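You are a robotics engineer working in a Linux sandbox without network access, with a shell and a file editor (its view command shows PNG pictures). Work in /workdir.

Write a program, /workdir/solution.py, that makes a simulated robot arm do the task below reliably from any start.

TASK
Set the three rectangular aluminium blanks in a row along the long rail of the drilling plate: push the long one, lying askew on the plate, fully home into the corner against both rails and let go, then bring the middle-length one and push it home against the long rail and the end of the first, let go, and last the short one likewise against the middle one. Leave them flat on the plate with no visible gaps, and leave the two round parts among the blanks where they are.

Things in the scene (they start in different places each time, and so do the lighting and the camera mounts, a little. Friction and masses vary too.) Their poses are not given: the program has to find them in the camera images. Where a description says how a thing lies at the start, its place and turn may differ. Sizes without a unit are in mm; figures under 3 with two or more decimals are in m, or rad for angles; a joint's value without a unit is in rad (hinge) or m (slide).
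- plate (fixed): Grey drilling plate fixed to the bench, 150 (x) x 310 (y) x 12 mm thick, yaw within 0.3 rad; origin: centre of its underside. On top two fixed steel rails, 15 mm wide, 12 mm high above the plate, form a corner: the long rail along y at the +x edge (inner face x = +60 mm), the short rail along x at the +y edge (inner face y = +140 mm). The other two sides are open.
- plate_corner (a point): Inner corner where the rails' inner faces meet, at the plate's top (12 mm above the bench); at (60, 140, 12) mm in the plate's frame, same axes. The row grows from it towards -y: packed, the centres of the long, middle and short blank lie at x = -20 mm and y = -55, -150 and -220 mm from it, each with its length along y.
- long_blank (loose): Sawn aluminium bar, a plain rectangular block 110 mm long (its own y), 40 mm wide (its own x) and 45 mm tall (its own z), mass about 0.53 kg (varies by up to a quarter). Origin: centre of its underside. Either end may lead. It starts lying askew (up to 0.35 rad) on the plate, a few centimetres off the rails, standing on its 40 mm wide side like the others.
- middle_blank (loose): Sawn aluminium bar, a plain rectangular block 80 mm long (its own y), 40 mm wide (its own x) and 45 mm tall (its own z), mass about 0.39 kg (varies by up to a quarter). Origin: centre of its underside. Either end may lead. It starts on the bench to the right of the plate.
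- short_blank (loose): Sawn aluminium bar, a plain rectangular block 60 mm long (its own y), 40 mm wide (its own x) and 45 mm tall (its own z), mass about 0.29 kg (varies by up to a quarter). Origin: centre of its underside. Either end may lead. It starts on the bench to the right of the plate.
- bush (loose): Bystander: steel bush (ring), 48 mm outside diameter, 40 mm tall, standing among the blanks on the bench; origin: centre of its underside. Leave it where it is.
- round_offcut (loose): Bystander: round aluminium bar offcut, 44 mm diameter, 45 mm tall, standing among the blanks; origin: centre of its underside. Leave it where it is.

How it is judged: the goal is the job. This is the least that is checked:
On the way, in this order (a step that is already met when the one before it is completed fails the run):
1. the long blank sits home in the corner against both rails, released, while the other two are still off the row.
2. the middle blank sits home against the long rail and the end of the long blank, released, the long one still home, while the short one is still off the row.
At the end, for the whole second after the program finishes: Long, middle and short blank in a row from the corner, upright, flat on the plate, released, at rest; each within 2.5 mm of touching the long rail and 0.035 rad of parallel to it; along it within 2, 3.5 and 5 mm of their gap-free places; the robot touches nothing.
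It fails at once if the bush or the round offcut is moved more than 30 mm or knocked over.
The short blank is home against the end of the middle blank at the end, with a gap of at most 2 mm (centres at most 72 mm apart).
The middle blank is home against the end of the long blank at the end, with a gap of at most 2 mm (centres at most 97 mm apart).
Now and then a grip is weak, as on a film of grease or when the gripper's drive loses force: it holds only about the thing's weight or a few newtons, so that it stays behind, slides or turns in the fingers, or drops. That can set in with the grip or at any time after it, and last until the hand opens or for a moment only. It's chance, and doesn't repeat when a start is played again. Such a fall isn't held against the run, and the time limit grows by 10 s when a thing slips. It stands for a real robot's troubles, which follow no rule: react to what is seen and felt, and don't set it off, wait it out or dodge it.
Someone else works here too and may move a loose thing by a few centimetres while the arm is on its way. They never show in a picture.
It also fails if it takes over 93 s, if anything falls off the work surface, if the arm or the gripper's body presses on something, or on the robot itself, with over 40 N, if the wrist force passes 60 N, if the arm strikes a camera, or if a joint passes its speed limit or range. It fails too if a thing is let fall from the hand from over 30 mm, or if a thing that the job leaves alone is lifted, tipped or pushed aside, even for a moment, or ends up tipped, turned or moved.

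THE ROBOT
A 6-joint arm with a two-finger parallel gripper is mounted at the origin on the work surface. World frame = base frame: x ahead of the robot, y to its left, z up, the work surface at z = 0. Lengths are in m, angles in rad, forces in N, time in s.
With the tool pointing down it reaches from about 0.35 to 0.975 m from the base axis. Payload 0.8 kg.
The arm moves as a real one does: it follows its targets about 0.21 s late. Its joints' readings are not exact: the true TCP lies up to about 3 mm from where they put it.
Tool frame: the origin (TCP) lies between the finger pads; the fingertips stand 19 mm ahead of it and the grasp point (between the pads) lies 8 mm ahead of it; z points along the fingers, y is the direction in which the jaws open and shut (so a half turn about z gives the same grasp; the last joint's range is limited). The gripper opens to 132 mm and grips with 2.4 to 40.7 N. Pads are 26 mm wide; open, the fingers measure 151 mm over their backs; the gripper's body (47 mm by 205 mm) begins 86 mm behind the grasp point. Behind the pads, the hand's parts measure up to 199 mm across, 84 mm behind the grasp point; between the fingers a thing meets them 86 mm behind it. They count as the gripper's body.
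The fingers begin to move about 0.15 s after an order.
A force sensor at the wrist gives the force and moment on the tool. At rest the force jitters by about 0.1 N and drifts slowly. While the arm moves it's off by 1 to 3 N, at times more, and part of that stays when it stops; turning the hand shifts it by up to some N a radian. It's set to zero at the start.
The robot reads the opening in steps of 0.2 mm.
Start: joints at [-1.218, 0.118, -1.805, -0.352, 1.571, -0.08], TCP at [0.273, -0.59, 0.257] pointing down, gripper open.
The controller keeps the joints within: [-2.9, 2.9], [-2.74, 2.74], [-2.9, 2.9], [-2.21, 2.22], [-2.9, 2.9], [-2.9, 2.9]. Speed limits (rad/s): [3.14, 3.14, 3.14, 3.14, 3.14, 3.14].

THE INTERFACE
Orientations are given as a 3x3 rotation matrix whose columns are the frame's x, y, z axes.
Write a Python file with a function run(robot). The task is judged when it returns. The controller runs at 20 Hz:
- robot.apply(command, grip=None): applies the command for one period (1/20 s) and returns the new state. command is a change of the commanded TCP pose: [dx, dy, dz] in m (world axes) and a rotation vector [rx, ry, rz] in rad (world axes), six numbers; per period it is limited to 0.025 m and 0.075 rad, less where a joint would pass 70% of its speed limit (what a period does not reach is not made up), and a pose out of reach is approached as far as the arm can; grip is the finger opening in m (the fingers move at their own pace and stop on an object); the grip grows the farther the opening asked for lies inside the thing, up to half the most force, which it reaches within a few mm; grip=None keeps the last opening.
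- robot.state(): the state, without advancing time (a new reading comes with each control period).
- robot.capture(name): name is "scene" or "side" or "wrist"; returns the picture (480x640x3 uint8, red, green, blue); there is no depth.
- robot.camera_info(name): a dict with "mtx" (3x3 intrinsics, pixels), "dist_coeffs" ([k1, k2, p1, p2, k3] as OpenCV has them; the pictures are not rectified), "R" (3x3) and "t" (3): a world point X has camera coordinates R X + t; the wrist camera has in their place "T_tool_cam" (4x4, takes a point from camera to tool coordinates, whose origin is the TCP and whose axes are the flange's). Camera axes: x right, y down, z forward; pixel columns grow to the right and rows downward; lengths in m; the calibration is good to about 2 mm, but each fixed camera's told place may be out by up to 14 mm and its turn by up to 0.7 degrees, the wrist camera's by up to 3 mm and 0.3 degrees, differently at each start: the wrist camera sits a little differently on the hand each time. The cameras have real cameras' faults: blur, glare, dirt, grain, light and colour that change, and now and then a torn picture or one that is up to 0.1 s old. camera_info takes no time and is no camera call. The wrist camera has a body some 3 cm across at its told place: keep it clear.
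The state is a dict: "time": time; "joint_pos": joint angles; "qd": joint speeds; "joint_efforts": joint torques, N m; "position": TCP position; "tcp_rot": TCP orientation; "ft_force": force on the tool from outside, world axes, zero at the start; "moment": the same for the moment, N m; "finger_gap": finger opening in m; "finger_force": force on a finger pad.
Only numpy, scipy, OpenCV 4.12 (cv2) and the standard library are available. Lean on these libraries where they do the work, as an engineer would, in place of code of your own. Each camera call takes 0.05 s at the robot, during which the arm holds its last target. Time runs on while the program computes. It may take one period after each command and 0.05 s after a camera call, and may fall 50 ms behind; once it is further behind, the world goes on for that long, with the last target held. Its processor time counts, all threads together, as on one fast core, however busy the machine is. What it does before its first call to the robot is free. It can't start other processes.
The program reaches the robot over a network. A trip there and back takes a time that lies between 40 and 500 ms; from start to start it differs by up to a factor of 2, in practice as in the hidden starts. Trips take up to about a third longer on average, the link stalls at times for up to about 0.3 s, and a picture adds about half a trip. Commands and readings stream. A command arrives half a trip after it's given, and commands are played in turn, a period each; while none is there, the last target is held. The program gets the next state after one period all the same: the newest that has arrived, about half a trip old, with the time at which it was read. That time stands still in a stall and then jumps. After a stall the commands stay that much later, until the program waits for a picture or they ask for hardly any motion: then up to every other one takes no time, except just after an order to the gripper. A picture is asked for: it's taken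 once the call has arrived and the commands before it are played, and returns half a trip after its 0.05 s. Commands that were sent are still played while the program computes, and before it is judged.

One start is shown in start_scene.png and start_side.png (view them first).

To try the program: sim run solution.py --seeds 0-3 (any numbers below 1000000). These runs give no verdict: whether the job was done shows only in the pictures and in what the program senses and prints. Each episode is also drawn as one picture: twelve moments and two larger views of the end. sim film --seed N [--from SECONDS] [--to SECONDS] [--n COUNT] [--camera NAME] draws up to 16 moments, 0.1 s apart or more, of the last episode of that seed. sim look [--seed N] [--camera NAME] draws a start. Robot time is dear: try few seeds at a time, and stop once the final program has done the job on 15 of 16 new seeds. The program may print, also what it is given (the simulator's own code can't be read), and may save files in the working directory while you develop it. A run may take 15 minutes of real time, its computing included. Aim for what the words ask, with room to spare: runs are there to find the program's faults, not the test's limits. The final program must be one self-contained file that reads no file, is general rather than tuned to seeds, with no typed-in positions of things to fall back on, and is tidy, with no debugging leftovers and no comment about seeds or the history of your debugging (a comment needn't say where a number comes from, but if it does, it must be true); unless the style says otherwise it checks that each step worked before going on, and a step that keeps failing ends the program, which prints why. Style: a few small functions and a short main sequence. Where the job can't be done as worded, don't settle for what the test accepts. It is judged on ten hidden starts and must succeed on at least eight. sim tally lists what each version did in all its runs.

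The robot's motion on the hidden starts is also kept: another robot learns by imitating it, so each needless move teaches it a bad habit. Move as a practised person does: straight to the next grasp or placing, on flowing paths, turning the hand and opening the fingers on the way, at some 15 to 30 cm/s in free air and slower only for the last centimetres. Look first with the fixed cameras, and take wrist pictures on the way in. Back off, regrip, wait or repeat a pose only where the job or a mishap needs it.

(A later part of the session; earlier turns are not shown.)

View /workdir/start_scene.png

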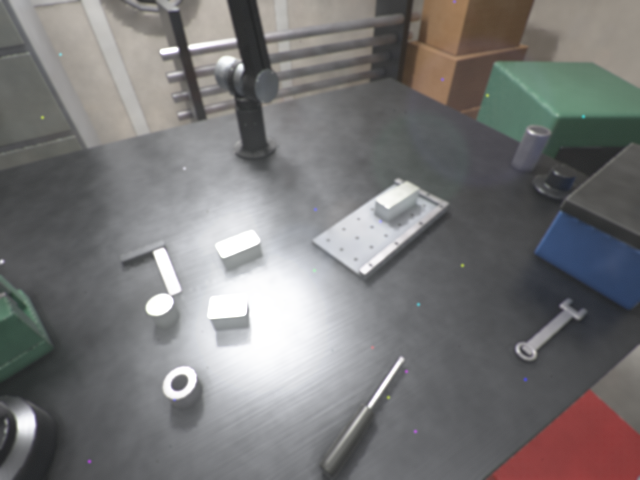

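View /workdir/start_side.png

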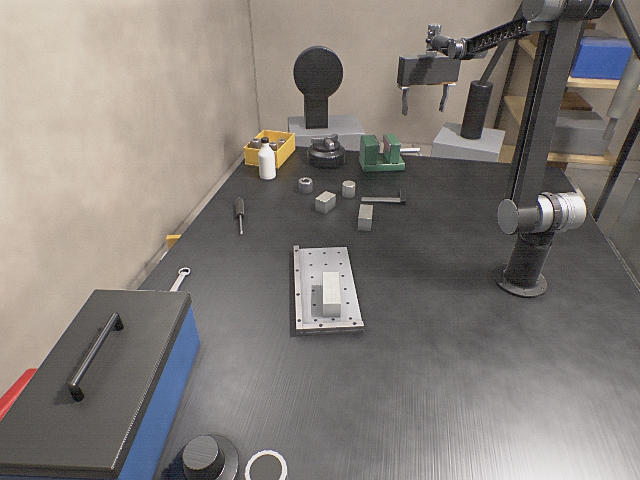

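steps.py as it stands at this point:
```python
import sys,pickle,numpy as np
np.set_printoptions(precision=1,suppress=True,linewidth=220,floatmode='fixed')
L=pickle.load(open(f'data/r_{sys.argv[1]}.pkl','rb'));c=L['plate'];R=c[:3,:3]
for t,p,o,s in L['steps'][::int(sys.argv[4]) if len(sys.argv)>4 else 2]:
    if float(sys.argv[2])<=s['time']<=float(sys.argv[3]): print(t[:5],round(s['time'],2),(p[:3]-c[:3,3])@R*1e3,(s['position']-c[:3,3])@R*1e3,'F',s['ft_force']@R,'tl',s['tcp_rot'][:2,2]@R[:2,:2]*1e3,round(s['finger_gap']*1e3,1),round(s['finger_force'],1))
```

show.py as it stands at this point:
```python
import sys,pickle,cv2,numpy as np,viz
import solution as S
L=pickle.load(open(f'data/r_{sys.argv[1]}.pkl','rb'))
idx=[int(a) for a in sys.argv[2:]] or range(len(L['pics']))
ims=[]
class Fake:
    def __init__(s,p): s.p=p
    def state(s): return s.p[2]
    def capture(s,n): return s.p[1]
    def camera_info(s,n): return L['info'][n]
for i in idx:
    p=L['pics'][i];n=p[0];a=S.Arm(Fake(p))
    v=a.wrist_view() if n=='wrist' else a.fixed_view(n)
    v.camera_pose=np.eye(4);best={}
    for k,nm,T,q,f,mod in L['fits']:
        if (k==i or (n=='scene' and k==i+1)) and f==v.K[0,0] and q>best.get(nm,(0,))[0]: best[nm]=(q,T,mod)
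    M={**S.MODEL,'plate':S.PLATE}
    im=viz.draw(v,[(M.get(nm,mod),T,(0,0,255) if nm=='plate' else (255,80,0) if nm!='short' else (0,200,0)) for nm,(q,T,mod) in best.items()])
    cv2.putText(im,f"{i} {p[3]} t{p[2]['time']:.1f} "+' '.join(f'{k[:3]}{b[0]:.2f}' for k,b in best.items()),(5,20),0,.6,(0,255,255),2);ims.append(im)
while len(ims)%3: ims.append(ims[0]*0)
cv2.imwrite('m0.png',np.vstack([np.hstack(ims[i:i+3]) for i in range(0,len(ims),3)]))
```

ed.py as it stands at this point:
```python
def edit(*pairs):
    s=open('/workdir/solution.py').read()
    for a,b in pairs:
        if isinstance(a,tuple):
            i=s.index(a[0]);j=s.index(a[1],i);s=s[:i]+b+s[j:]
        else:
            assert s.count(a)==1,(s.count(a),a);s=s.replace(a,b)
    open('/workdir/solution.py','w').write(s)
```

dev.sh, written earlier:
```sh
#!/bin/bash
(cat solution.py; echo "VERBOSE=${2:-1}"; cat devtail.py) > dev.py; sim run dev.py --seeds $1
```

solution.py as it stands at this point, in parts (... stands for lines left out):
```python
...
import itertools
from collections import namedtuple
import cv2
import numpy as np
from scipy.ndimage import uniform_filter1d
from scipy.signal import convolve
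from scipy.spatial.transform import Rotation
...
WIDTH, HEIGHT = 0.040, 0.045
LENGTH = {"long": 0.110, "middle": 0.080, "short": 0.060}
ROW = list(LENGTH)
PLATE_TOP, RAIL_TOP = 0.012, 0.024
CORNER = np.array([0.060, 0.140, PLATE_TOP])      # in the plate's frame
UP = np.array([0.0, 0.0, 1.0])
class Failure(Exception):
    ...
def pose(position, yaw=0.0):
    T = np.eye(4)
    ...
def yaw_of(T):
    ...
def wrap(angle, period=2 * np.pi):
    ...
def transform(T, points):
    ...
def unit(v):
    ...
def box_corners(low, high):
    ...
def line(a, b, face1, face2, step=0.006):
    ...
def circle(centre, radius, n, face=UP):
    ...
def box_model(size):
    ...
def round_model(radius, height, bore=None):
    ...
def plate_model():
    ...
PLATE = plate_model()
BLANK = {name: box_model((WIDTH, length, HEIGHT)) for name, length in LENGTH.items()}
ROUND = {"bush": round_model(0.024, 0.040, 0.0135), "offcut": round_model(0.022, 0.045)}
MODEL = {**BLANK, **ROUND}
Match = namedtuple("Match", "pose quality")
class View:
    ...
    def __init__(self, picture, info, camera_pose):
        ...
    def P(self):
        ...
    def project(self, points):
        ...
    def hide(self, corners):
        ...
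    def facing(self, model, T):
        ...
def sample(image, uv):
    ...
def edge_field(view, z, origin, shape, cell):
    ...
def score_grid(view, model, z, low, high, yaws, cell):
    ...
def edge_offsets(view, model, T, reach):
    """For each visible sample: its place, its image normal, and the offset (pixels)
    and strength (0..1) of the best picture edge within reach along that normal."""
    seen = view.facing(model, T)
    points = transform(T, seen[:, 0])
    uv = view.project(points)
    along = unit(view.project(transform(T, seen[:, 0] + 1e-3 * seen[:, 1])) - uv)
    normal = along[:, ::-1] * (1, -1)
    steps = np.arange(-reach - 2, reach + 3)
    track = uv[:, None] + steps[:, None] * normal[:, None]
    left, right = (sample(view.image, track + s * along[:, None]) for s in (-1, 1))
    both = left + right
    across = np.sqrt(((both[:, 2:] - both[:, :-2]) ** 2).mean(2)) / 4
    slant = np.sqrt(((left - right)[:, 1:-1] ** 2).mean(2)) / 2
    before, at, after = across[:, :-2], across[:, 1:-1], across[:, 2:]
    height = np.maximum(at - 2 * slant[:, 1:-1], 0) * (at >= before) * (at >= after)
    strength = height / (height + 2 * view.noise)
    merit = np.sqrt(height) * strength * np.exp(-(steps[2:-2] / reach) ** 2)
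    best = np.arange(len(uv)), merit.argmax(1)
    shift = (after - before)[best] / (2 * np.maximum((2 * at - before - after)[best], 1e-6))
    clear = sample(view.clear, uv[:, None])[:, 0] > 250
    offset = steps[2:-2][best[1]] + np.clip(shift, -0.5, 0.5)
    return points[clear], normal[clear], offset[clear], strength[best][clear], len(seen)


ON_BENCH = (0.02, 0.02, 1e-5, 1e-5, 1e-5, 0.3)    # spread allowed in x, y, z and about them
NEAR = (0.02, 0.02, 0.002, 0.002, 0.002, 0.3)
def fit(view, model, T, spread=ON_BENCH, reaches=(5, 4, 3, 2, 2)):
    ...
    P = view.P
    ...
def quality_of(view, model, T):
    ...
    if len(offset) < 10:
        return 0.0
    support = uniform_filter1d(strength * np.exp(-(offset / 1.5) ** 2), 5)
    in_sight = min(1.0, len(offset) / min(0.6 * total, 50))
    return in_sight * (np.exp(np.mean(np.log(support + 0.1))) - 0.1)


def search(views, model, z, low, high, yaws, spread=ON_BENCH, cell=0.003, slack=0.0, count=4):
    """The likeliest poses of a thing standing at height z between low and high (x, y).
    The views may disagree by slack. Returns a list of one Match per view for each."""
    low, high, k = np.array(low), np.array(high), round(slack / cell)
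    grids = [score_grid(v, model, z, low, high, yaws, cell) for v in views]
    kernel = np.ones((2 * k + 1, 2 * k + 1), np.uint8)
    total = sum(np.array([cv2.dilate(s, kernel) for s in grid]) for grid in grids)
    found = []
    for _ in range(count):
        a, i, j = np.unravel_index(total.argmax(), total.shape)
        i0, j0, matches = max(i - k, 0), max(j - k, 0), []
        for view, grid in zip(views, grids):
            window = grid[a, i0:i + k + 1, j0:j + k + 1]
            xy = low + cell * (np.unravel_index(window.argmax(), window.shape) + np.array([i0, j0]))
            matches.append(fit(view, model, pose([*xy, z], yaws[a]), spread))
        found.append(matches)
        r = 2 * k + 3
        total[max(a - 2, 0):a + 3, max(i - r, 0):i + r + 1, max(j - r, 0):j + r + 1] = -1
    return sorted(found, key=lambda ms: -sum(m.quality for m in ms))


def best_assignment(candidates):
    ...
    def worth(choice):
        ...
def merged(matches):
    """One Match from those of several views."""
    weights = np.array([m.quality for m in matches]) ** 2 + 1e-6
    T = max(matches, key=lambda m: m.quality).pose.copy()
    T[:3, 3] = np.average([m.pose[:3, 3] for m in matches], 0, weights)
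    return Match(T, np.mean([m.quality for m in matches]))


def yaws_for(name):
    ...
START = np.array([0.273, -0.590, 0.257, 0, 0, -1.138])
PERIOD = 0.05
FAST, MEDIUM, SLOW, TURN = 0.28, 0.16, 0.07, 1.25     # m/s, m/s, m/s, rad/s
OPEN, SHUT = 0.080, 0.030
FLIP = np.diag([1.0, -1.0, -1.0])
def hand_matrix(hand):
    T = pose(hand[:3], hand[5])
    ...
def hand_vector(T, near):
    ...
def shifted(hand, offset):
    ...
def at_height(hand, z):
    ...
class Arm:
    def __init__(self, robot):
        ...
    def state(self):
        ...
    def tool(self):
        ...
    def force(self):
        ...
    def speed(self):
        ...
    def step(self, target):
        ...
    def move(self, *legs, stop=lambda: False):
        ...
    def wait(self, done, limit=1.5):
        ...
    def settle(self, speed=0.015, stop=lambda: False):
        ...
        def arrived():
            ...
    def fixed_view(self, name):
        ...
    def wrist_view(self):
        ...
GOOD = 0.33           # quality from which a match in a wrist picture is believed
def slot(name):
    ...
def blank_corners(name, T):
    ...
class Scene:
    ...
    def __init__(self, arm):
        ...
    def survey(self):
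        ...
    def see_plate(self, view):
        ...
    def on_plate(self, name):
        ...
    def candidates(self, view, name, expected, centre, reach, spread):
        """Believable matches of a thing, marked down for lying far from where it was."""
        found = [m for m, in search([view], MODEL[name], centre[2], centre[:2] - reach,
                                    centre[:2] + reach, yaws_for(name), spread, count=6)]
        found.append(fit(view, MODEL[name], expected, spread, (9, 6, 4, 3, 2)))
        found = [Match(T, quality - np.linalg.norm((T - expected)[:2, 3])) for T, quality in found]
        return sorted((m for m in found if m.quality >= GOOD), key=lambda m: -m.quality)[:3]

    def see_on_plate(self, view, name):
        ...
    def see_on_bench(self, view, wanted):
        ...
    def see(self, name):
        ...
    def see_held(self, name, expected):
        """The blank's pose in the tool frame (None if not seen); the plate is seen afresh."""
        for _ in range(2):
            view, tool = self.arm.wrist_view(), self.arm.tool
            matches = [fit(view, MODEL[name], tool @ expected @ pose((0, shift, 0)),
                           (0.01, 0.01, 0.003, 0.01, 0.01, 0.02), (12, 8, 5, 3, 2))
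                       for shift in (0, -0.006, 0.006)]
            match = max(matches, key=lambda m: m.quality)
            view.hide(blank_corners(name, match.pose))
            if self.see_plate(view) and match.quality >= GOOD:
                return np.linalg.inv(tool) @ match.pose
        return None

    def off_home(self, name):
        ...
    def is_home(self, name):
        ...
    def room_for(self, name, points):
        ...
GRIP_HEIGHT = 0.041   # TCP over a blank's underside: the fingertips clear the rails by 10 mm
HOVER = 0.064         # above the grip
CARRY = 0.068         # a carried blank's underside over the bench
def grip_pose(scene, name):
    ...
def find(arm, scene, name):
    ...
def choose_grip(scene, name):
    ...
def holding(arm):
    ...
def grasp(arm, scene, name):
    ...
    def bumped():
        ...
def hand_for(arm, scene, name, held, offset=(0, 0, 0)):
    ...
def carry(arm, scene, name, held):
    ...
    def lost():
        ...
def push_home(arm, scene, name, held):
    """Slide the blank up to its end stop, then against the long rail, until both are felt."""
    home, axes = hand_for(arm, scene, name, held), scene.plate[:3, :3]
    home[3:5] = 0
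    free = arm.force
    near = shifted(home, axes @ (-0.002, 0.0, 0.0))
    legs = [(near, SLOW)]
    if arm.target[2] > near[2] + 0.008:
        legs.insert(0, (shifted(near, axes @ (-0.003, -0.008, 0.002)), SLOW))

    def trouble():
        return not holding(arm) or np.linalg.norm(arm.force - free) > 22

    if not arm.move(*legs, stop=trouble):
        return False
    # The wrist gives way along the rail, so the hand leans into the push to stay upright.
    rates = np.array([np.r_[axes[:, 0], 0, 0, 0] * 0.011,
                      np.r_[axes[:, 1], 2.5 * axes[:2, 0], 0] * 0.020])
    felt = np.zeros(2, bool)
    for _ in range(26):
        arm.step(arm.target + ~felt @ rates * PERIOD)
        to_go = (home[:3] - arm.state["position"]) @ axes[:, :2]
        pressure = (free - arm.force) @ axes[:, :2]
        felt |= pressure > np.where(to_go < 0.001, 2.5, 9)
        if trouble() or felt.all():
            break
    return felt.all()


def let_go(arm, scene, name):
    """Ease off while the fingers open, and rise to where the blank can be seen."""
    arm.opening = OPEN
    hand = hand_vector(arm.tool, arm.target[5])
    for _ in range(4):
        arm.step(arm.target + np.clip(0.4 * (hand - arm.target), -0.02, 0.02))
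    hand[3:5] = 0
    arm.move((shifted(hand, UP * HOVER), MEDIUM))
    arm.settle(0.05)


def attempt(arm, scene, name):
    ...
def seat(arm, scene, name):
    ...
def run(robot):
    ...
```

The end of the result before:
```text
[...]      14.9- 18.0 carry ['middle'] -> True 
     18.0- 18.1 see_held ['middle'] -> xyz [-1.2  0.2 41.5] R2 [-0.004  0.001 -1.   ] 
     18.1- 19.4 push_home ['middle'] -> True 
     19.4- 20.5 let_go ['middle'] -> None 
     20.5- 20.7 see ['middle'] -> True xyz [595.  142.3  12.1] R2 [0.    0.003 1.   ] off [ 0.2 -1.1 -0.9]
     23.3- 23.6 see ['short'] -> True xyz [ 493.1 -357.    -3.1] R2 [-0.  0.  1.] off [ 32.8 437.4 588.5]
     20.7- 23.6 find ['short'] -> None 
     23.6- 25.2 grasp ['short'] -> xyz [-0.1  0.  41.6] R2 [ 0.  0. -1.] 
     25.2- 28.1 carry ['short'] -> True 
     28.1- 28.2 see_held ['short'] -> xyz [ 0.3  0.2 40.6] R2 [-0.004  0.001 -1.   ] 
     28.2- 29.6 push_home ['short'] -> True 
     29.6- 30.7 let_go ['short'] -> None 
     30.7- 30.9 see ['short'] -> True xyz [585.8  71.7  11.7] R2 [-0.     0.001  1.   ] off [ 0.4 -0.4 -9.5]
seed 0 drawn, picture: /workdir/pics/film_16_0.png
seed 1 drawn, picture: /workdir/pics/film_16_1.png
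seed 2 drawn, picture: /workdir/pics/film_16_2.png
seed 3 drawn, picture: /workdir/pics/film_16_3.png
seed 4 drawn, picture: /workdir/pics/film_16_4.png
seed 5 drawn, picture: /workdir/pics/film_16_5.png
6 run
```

```bash
cd /workdir; python3 steps.py 233764 6.2 9 1;python3 steps.py 233764 10.8 12.4; echo; python3 steps.py 237252 26 28; python3 show.py 222307 4 5 6 9 10 12 ; grep -c . /dev/null
```

View /workdir/m0.png

```text
push_ 6.21 [-3.1 46.2 53.2] [-3.6 45.7 53.7] F [ 0.4 -0.3 -0.3] tl [-0.0 -0.8] 40.0 20.3
push_ 6.26 [-2.7 46.6 53.2] [-3.6 45.7 53.7] F [ 0.7  0.2 -0.5] tl [-0.0 -1.0] 40.0 20.3
push_ 6.31 [-1.8 47.5 53.2] [-3.6 45.7 53.7] F [-0.6 -0.1  1.0] tl [-0.1 -1.0] 40.0 20.3
push_ 6.36 [-0.2 49.0 53.2] [-3.6 45.7 53.6] F [-1.2 -0.2  1.8] tl [ 0.0 -1.1] 40.0 20.3
push_ 6.41 [ 1.9 51.0 53.1] [-3.4 45.7 53.6] F [-1.2  0.1  3.2] tl [ 0.3 -1.1] 40.0 20.3
push_ 6.46 [ 4.3 53.4 53.1] [-3.0 45.8 53.6] F [-1.9 -0.6  5.5] tl [ 1.0 -1.6] 40.0 20.3
push_ 6.51 [ 6.8 55.8 53.1] [-2.3 46.0 53.6] F [-2.9 -1.1  8.9] tl [ 2.3 -2.1] 40.0 20.3
push_ 6.56 [ 9.3 58.2 53.1] [-1.1 46.3 53.6] F [-3.0 -1.5  8.7] tl [ 3.0 -4.5] 40.0 20.3
push_ 6.61 [11.8 60.6 53.1] [ 0.6 47.0 53.6] F [-2.4 -1.1  9.2] tl [ 3.3 -3.9] 40.0 20.3
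push_ 6.66 [14.3 63.1 53.0] [ 2.9 47.6 53.6] F [-3.1 -0.3  8.4] tl [ 3.6 -3.4] 40.0 20.3
push_ 6.71 [16.8 65.5 53.0] [ 5.3 48.2 53.6] F [-3.1 -0.8  7.9] tl [ 4.0 -3.3] 40.0 20.3
push_ 6.76 [19.4 67.9 53.0] [ 8.0 49.0 53.6] F [-1.9 -0.5  8.1] tl [ 4.5 -3.0] 40.0 20.3
push_ 6.81 [21.9 70.3 53.0] [10.8 49.7 53.6] F [-1.8 -2.0  6.8] tl [ 5.0 -5.0] 40.0 20.3
push_ 6.86 [24.4 72.8 53.0] [13.3 51.5 53.6] F [-1.7 -1.6  6.0] tl [ 5.6 -7.0] 40.0 20.3
push_ 6.91 [26.9 75.2 52.9] [15.9 53.8 53.6] F [-1.1 -2.6  6.9] tl [ 5.6 -6.9] 40.0 20.3
push_ 6.96 [29.4 77.6 52.9] [18.4 56.1 53.6] F [-1.8 -1.7  7.2] tl [ 5.7 -6.7] 40.0 20.3
push_ 7.01 [31.8 80.0 52.9] [21.0 58.4 53.6] F [-0.9 -2.6  6.8] tl [ 5.8 -6.6] 40.0 20.3
push_ 7.06 [33.9 82.0 52.9] [23.5 60.7 53.6] F [-1.1 -2.5  7.4] tl [ 5.9 -6.5] 40.0 20.3
push_ 7.11 [35.5 83.5 52.9] [26.1 63.1 53.6] F [-0.9 -2.1  6.8] tl [ 5.9 -6.4] 40.0 20.3
push_ 7.16 [36.4 84.4 52.9] [28.6 65.4 53.6] F [-1.6 -2.5  6.7] tl [ 6.0 -6.3] 40.0 20.3
push_ 7.21 [36.8 84.8 52.9] [30.9 67.5 53.6] F [-1.1 -1.7  6.7] tl [ 6.1 -6.1] 40.0 20.3
push_ 7.26 [36.9 84.9 52.9] [32.9 69.5 53.6] F [-1.4 -2.5  6.4] tl [ 6.1 -6.0] 40.0 20.3
push_ 7.31 [37.5 85.9 52.9] [34.6 71.1 53.6] F [-1.8 -2.8  6.0] tl [ 6.2 -5.9] 40.0 20.3
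push_ 7.32 [38.0 86.9 52.9] [34.9 71.3 53.6] F [-1.9 -2.3  6.5] tl [ 6.2 -5.9] 40.0 20.3
push_ 7.32 [38.6 87.9 52.9] [34.9 71.3 53.6] F [-1.9 -2.3  6.5] tl [ 6.2 -5.9] 40.0 20.3
push_ 7.46 [39.1 88.9 52.9] [37.6 73.9 53.6] F [-2.0 -2.3  6.7] tl [ 6.5 -5.9] 40.0 20.3
push_ 7.51 [39.7 89.9 52.8] [38.2 74.4 53.6] F [-1.4 -2.6  6.6] tl [ 6.6 -5.8] 40.0 20.3
push_ 7.56 [40.2 90.9 52.8] [38.7 74.8 53.6] F [-2.1 -2.9  8.2] tl [ 6.6 -5.8] 40.0 20.3
push_ 7.61 [40.8 91.9 52.8] [38.9 75.0 53.6] F [-4.1 -3.5 10.5] tl [ 6.3 -6.0] 40.0 20.3
push_ 7.66 [40.8 92.9 52.8] [39.1 75.1 53.5] F [-7.3 -4.7 14.2] tl [ 5.5 -6.8] 40.0 20.3
push_ 7.71 [40.8 93.9 52.8] [39.1 75.2 53.5] F [-11.3  -5.7  19.2] tl [ 4.9 -7.8] 40.0 20.3
push_ 7.76 [40.8 94.9 52.8] [39.2 75.2 53.5] F [-14.3  -6.6  21.7] tl [ 4.7 -9.2] 40.0 20.4
let_g 7.81 [40.1 87.0 53.1] [39.2 75.2 53.4] F [-17.6  -7.8  24.6] tl [  4.5 -10.5] 40.0 20.4
let_g 7.86 [39.7 82.3 53.2] [39.2 75.2 53.4] F [-19.3  -8.2  26.3] tl [  4.3 -12.0] 40.0 20.4
let_g 7.91 [39.5 79.4 53.3] [39.2 75.3 53.4] F [-20.3  -9.0  27.4] tl [  4.3 -13.4] 40.0 20.4
let_g 7.96 [39.4 77.7 53.4] [39.2 75.3 53.4] F [-20.5  -9.2  27.6] tl [  4.3 -14.0] 40.0 20.4
let_g 8.01 [39.4 77.7 53.6] [39.2 75.3 53.4] F [-20.9  -9.1  28.1] tl [  4.3 -13.8] 40.0 20.4
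let_g 8.06 [39.4 77.7 54.8] [39.6 77.1 52.4] F [-0.3 -4.5  2.2] tl [ 4.5 -4.6] 41.5 0.0
let_g 8.11 [39.4 77.6 57.5] [36.5 83.3 50.3] F [-0.6  1.5  0.9] tl [-7.3 26.8] 48.2 0.0
let_g 8.16 [39.4 77.4 61.9] [38.0 78.9 50.6] F [ 1.5 -3.3 -1.1] tl [  0.9 -10.3] 57.3 0.0
let_g 8.21 [39.3 77.1 67.9] [38.1 85.8 52.7] F [-1.3  1.6  1.4] tl [ 0.8 22.0] 67.2 0.0
let_g 8.26 [39.3 76.9 74.7] [37.9 82.2 51.6] F [-0.2  0.7  0.7] tl [1.2 0.1] 75.3 0.0
let_g 8.31 [39.3 76.6 81.9] [35.9 79.9 49.9] F [-0.5 -0.6 -1.1] tl [-8.0  1.7] 78.5 0.0
let_g 8.36 [39.3 76.3 89.0] [36.7 77.5 51.6] F [ 0.4 -0.5 -0.7] tl [-7.5  0.5] 79.5 0.0
let_g 8.41 [39.3 76.0 96.1] [38.1 74.9 55.5] F [ 0.8 -1.3 -0.0] tl [-4.0 -1.4] 79.8 0.0
let_g 8.46 [ 39.3  75.7 103.0] [37.6 71.7 59.1] F [ 0.4 -0.6 -0.2] tl [ -4.4 -10.5] 80.0 0.0
let_g 8.51 [ 39.3  75.5 108.9] [36.0 72.1 63.1] F [ 0.6 -1.0 -0.7] tl [-7.9 -9.4] 80.0 0.0
let_g 8.56 [ 39.3  75.3 113.4] [35.5 75.2 69.1] F [ 1.1  0.3 -1.3] tl [-9.2  2.4] 80.0 0.0
let_g 8.61 [ 39.3  75.2 116.1] [36.5 74.7 76.4] F [ 0.7 -0.6 -0.5] tl [-4.3 -6.6] 80.0 0.0
let_g 8.66 [ 39.3  75.2 117.2] [36.9 75.0 83.5] F [ 0.2  0.2 -0.0] tl [-2.2 -9.6] 80.0 0.0
let_g 8.71 [ 39.3  75.2 117.5] [36.6 76.2 89.9] F [ 0.5 -0.2 -0.7] tl [-2.9 -5.8] 80.0 0.0
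let_g 8.75 [ 39.3  75.2 117.5] [36.3 77.1 94.9] F [-0.1 -0.2 -0.8] tl [-3.7 -1.8] 80.0 0.0
let_g 8.8 [ 39.3  75.2 117.5] [ 36.2  78.1 100.5] F [-0.4 -0.3 -0.1] tl [-4.1  2.2] 80.0 0.0
let_g 8.86 [ 39.3  75.2 117.5] [ 36.5  78.0 105.9] F [ 0.1 -0.7 -0.7] tl [-3.0  0.8] 80.0 0.0
let_g 8.91 [ 39.3  75.2 117.5] [ 36.8  78.0 109.5] F [ 0.1 -0.8 -0.4] tl [-2.2  0.5] 80.0 0.0
let_g 8.96 [ 39.3  75.2 117.5] [ 37.0  78.0 112.1] F [ 0.9 -0.4 -0.3] tl [-1.9  0.9] 80.0 0.0
push_ 10.98 [40.5 74.9 52.9] [39.2 74.9 53.1] F [-5.4 -1.6  7.2] tl [-1.1  0.6] 40.0 20.3
push_ 11.08 [40.0 76.2 52.8] [39.2 74.9 53.1] F [-6.5 -1.6  6.7] tl [-2.1  0.4] 40.0 20.3
push_ 11.18 [38.7 79.7 52.7] [39.2 74.9 53.1] F [-5.9 -1.3  7.3] tl [-1.5  0.8] 40.0 20.3
push_ 11.28 [37.5 83.2 52.6] [39.2 74.9 53.1] F [-6.6 -1.9  6.7] tl [-2.0  0.8] 40.0 20.3
push_ 11.38 [37.0 84.6 52.5] [39.2 74.9 53.1] F [-5.6 -2.1  6.5] tl [-1.1 -2.0] 40.0 20.3
push_ 11.48 [37.5 85.7 52.5] [39.2 74.9 53.1] F [-6.0 -2.7  5.9] tl [-1.1 -3.0] 40.0 20.3
push_ 11.58 [38.6 87.7 52.5] [39.2 74.9 53.1] F [-5.5 -2.5  6.4] tl [-0.7 -2.6] 40.0 20.3
push_ 11.68 [39.7 89.7 52.5] [39.2 74.9 53.1] F [-5.4 -2.8  6.1] tl [-0.5 -2.9] 40.0 20.3
push_ 11.78 [40.8 91.7 52.5] [39.2 75.0 53.1] F [-9.2 -4.3 11.1] tl [ 0.8 -8.1] 40.0 20.3
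push_ 11.88 [40.8 93.7 52.5] [39.2 75.0 53.0] F [-13.0  -5.6  17.5] tl [  1.4 -10.7] 40.0 20.3
push_ 11.97 [40.8 95.7 52.5] [39.2 75.1 53.0] F [-16.5  -7.1  22.3] tl [  2.0 -13.1] 40.0 20.3
let_g 12.08 [40.1 88.0 52.7] [39.2 75.1 52.9] F [-19.4  -8.4  26.4] tl [  2.7 -15.5] 40.0 20.3
let_g 12.18 [39.5 79.7 52.9] [39.2 75.1 52.9] F [-21.1  -9.1  29.1] tl [  3.3 -16.8] 40.0 20.3
let_g 12.28 [39.4 77.9 53.2] [39.4 78.2 51.4] F [ 1.3 -1.0  2.0] tl [ 1.6 -0.5] 42.3 0.0
let_g 12.38 [39.4 77.7 57.0] [38.7 79.1 50.9] F [ 2.1 -1.0 -0.3] tl [  2.2 -11.3] 59.0 0.0

push_ 26.05 [ 32.0 -93.3  71.2] [ 32.2 -95.2  72.4] F [-0.2  1.4 -2.3] tl [ 2.4 -1.9] 40.0 20.2
push_ 26.15 [ 32.2 -92.8  69.5] [ 32.1 -95.4  72.1] F [ 0.3  1.4 -1.9] tl [ 2.2 -3.0] 40.0 20.2
push_ 26.25 [ 32.7 -91.5  64.7] [ 32.2 -95.0  71.7] F [ 0.2  1.4 -2.3] tl [ 2.2 -1.3] 40.0 20.2
push_ 26.35 [ 33.6 -89.4  58.9] [ 32.4 -94.2  70.3] F [-0.6  1.5 -2.5] tl [ 2.5 -1.1] 40.0 20.2
push_ 26.45 [ 34.9 -85.9  55.0] [ 32.6 -92.7  66.8] F [-0.8  1.0 -1.9] tl [ 1.8 -0.2] 40.0 20.2
push_ 26.55 [ 36.2 -82.4  53.5] [ 32.7 -90.7  61.8] F [-0.1  0.8 -2.0] tl [-0.3 -0.6] 40.0 20.2
push_ 26.65 [ 36.8 -80.9  53.1] [ 32.3 -88.0  56.7] F [ 0.2  0.9 -2.6] tl [-3.4 -0.8] 40.0 20.2
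push_ 26.75 [ 37.4 -79.8  53.1] [ 31.5 -84.7  52.8] F [ 0.3  1.1 -2.5] tl [-6.9  0.5] 40.0 20.2
push_ 26.85 [ 38.5 -77.8  53.1] [ 33.0 -82.8  52.5] F [-0.6  1.1 -0.4] tl [-3.4  0.2] 40.0 20.2
push_ 26.95 [ 39.6 -75.8  53.1] [ 34.5 -81.2  52.5] F [-0.6  0.9 -0.6] tl [-2.7  1.4] 40.0 20.2
push_ 27.05 [ 40.7 -73.8  53.1] [ 35.9 -79.5  52.4] F [-0.6  1.0 -0.9] tl [-2.6  4.1] 40.0 20.2
push_ 27.15 [ 41.8 -71.8  53.1] [ 37.3 -78.5  52.4] F [-0.6  1.3 -1.3] tl [-2.2  4.7] 40.0 20.2
push_ 27.25 [ 42.9 -69.8  53.1] [ 39.0 -78.8  52.5] F [-2.5  0.4  2.0] tl [-2.4 11.2] 40.0 20.2
push_ 27.35 [ 43.4 -67.8  53.1] [ 39.2 -78.6  52.4] F [-7.2 -1.5  6.3] tl [-3.5  4.3] 40.0 20.2
let_g 27.45 [ 41.7 -71.5  52.8] [ 39.3 -78.5  52.4] F [-13.3  -3.7  11.6] tl [-4.6  2.9] 40.0 20.2
let_g 27.55 [ 40.1 -76.0  52.5] [ 39.4 -78.5  52.4] F [-15.2  -4.2  13.9] tl [-5.0  1.6] 40.0 20.2
let_g 27.65 [ 39.8 -77.0  52.7] [ 40.7 -76.6  52.3] F [-2.6 -3.3 -0.8] tl [-1.5 12.6] 43.3 0.3
let_g 27.75 [ 39.8 -77.1  57.0] [ 43.6 -68.9  56.1] F [ 1.1 -0.6  1.4] tl [ 8.5 15.6] 60.6 0.0
let_g 27.85 [ 39.7 -77.4  68.7] [ 40.3 -68.9  53.2] F [ 0.4  0.2 -0.0] tl [-2.8 13.7] 76.8 0.0
let_g 27.95 [ 39.6 -77.7  84.4] [ 41.0 -73.3  56.0] F [0.1 2.2 0.4] tl [-4.8 24.0] 79.6 0.0
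0
```

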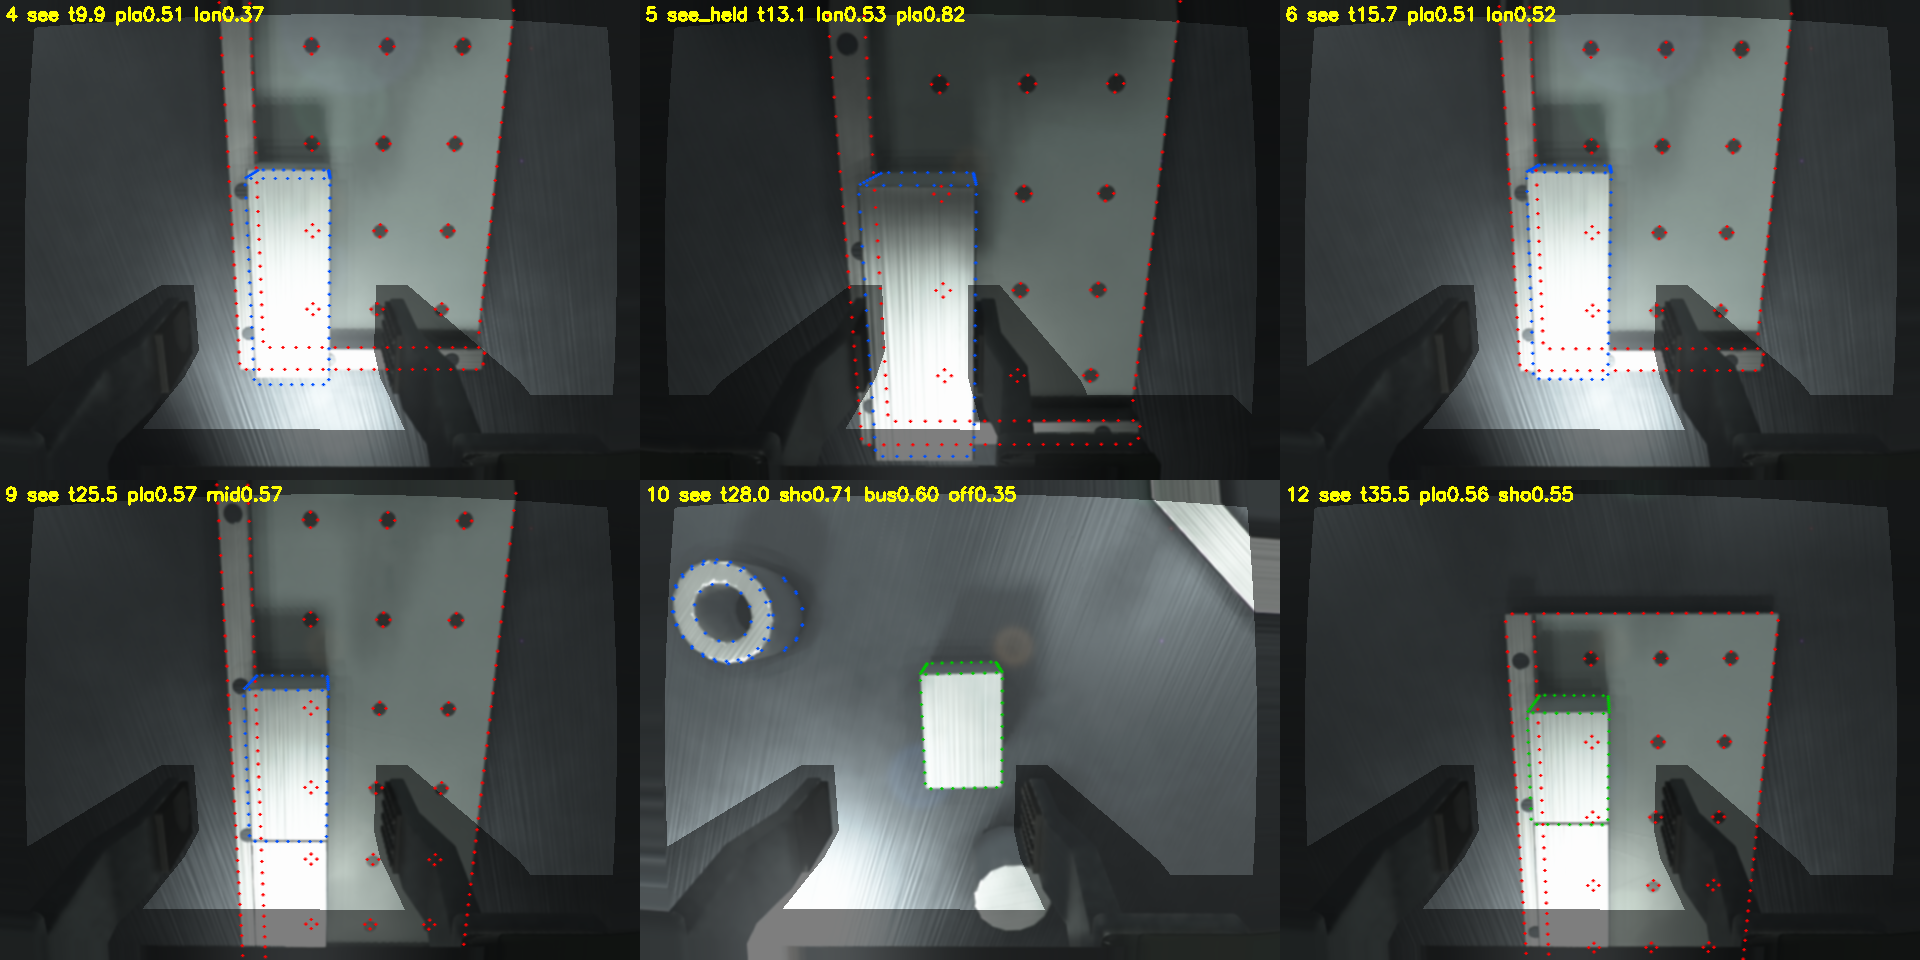

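```bash
cd /workdir; python3 - <<'E'
from ed import edit
edit(("def search(",'''def polish(view, model, match, spread):
    """Refit from close by, in case one of two neighbouring edges was taken for the other."""
    shifts = [(x, 0, 0) for x in (-0.0015, 0.0015)] + [(0, y, 0) for y in (-0.005, -0.0025, 0.0025, 0.005)]
    return best([match] + [fit(view, model, match.pose @ pose(s), spread, (3, 2, 2)) for s in shifts])


def best(matches):
    return max(matches, key=lambda match: match.quality)


def search('''),
("    best = np.arange(len(uv)), merit.argmax(1)\n    shift = (after - before)[best] / (2 * np.maximum((2 * at - before - after)[best], 1e-6))","    peak = np.arange(len(uv)), merit.argmax(1)\n    shift = (after - before)[peak] / (2 * np.maximum((2 * at - before - after)[peak], 1e-6))"),
("steps[2:-2][best[1]]","steps[2:-2][peak[1]]"),("strength[best][clear]","strength[peak][clear]"),
("T = max(matches, key=lambda m: m.quality).pose.copy()","T = best(matches).pose.copy()"),
("match = max(matches, key=lambda m: m.quality)","match = best(matches)"),
("""        found = [Match(T, quality - np""","""        found.append(polish(view, MODEL[name], best(found), spread))
        found = [Match(T, quality - np"""),
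("axes @ (-0.002, 0.0, 0.0))","axes @ (-0.004, 0.0, 0.001))"),
("axes @ (-0.003, -0.008, 0.002)","axes @ (-0.002, -0.008, 0.002)"),
(("    # The wrist gives way","def let_go"),'''    felt = np.zeros(2, bool)
    for _ in range(60):
        to_go = (home[:3] - arm.state["position"]) @ axes[:, :2]
        felt |= (free - arm.force) @ axes[:, :2] > np.where(to_go < 0.001, 2.8, 9)
        if felt.all() or trouble() or to_go.min() < -0.008:
            break
        sideways = 0 if to_go[1] > 0.003 and not felt[1] else 0.015 if to_go[0] > 0.0025 else 0.005
        along = 0.035 if to_go[1] > 0.004 else 0.020
        velocity = np.array([sideways, along]) * ~felt
        # The wrist gives way along the rail, so the hand leans into the push to stay upright.
        lean = 2.5 * velocity[1] * axes[:2, 0] * (to_go[1] < 0.003)
        arm.step(arm.target + np.r_[axes[:, :2] @ velocity, lean, 0] * PERIOD)
    return felt.all()


'''))
E
./dev.sh 2-3 0; ./dev.sh 6-11 0
```

```text
seed 2: ran (31.03 s, 0.93 s of it while the program computed)
  peaks (forces smoothed over 0.04 s; joint_speed as a share of its limit): {'wrist_N': 26.82, 'joint_speed': 0.56}; upsets: ['middle_blank was moved 19 mm at 11.1 s']
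  printed:
    long blank home: -0.4 mm off the rail, -0.6 mm along it
    middle blank home: -0.6 mm off the rail, -0.6 mm along it
    short blank home: -0.4 mm off the rail, -1.5 mm along it
    data/r_222307.pkl
seed 3: ran (29.55 s, 0.86 s of it while the program computed)
  peaks (forces smoothed over 0.04 s; joint_speed as a share of its limit): {'wrist_N': 16.74, 'joint_speed': 0.53}; upsets: ['middle_blank was moved 25 mm at 1.6 s']
  printed:
    long blank home: -0.2 mm off the rail, -0.4 mm along it
    middle blank home: -0.2 mm off the rail, -0.8 mm along it
    short blank home: -0.3 mm off the rail, -1.5 mm along it
    data/r_233764.pkl
seed 2 drawn, picture: /workdir/pics/film_18_2.png
seed 3 drawn, picture: /workdir/pics/film_18_3.png
2 run
seed 6: ran (29.59 s, 0.81 s of it while the program computed)
  peaks (forces smoothed over 0.04 s; joint_speed as a share of its limit): {'wrist_N': 24.58, 'joint_speed': 0.62}
  printed:
    long blank home: 0.4 mm off the rail, -0.4 mm along it
    middle blank home: 0.4 mm off the rail, -0.9 mm along it
    short blank home: 0.5 mm off the rail, -0.8 mm along it
    data/r_265868.pkl
seed 7: ran (30.72 s, 0.82 s of it while the program computed)
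  peaks (forces smoothed over 0.04 s; joint_speed as a share of its limit): {'wrist_N': 12.36, 'joint_speed': 0.39}
  printed:
    long blank home: -0.1 mm off the rail, -0.3 mm along it
    middle blank home: 0.0 mm off the rail, -0.9 mm along it
    short blank home: 0.2 mm off the rail, -0.8 mm along it
    data/r_261328.pkl
seed 8: ran (29.77 s, 0.94 s of it while the program computed)
  peaks (forces smoothed over 0.04 s; joint_speed as a share of its limit): {'wrist_N': 12.73, 'joint_speed': 0.54}; upsets: ['middle_blank was moved 16 mm at 2.3 s']
  printed:
    long blank home: 0.0 mm off the rail, -0.2 mm along it
    middle blank home: 0.4 mm off the rail, -0.1 mm along it
    short blank home: -0.3 mm off the rail, -0.5 mm along it
    data/r_204059.pkl
seed 9: ran (35.97 s, 1.03 s of it while the program computed)
  peaks (forces smoothed over 0.04 s; joint_speed as a share of its limit): {'wrist_N': 11.34, 'joint_speed': 0.49}; upsets: ['middle_blank was moved 22 mm at 11.9 s']
  printed:
    long blank home: 0.4 mm off the rail, -0.6 mm along it
    middle blank home: 0.0 mm off the rail, -1.0 mm along it
    short blank home: 0.0 mm off the rail, -1.0 mm along it
    data/r_264430.pkl
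seed 10: ran (31.81 s, 0.9 s of it while the program computed)
  peaks (forces smoothed over 0.04 s; joint_speed as a share of its limit): {'wrist_N': 20.31, 'joint_speed': 0.64}
  printed:
    long blank home: 0.6 mm off the rail, -0.4 mm along it
    middle blank home: 0.4 mm off the rail, -0.9 mm along it
    short blank home: 0.7 mm off the rail, -0.8 mm along it
    data/r_286152.pkl
seed 11: ran (32.67 s, 0.94 s of it while the program computed)
  peaks (forces smoothed over 0.04 s; joint_speed as a share of its limit): {'wrist_N': 13.31, 'joint_speed': 0.41}
  printed:
    long blank home: 0.0 mm off the rail, -0.2 mm along it
    middle blank home: -0.1 mm off the rail, -0.9 mm along it
    short blank home: -0.1 mm off the rail, -0.9 mm along it
    data/r_206613.pkl
seed 6 drawn, picture: /workdir/pics/film_24_6.png
seed 7 drawn, picture: /workdir/pics/film_24_7.png
seed 8 drawn, picture: /workdir/pics/film_24_8.png
seed 9 drawn, picture: /workdir/pics/film_24_9.png
seed 10 drawn, picture: /workdir/pics/film_24_10.png
seed 11 drawn, picture: /workdir/pics/film_24_11.png
6 run
```

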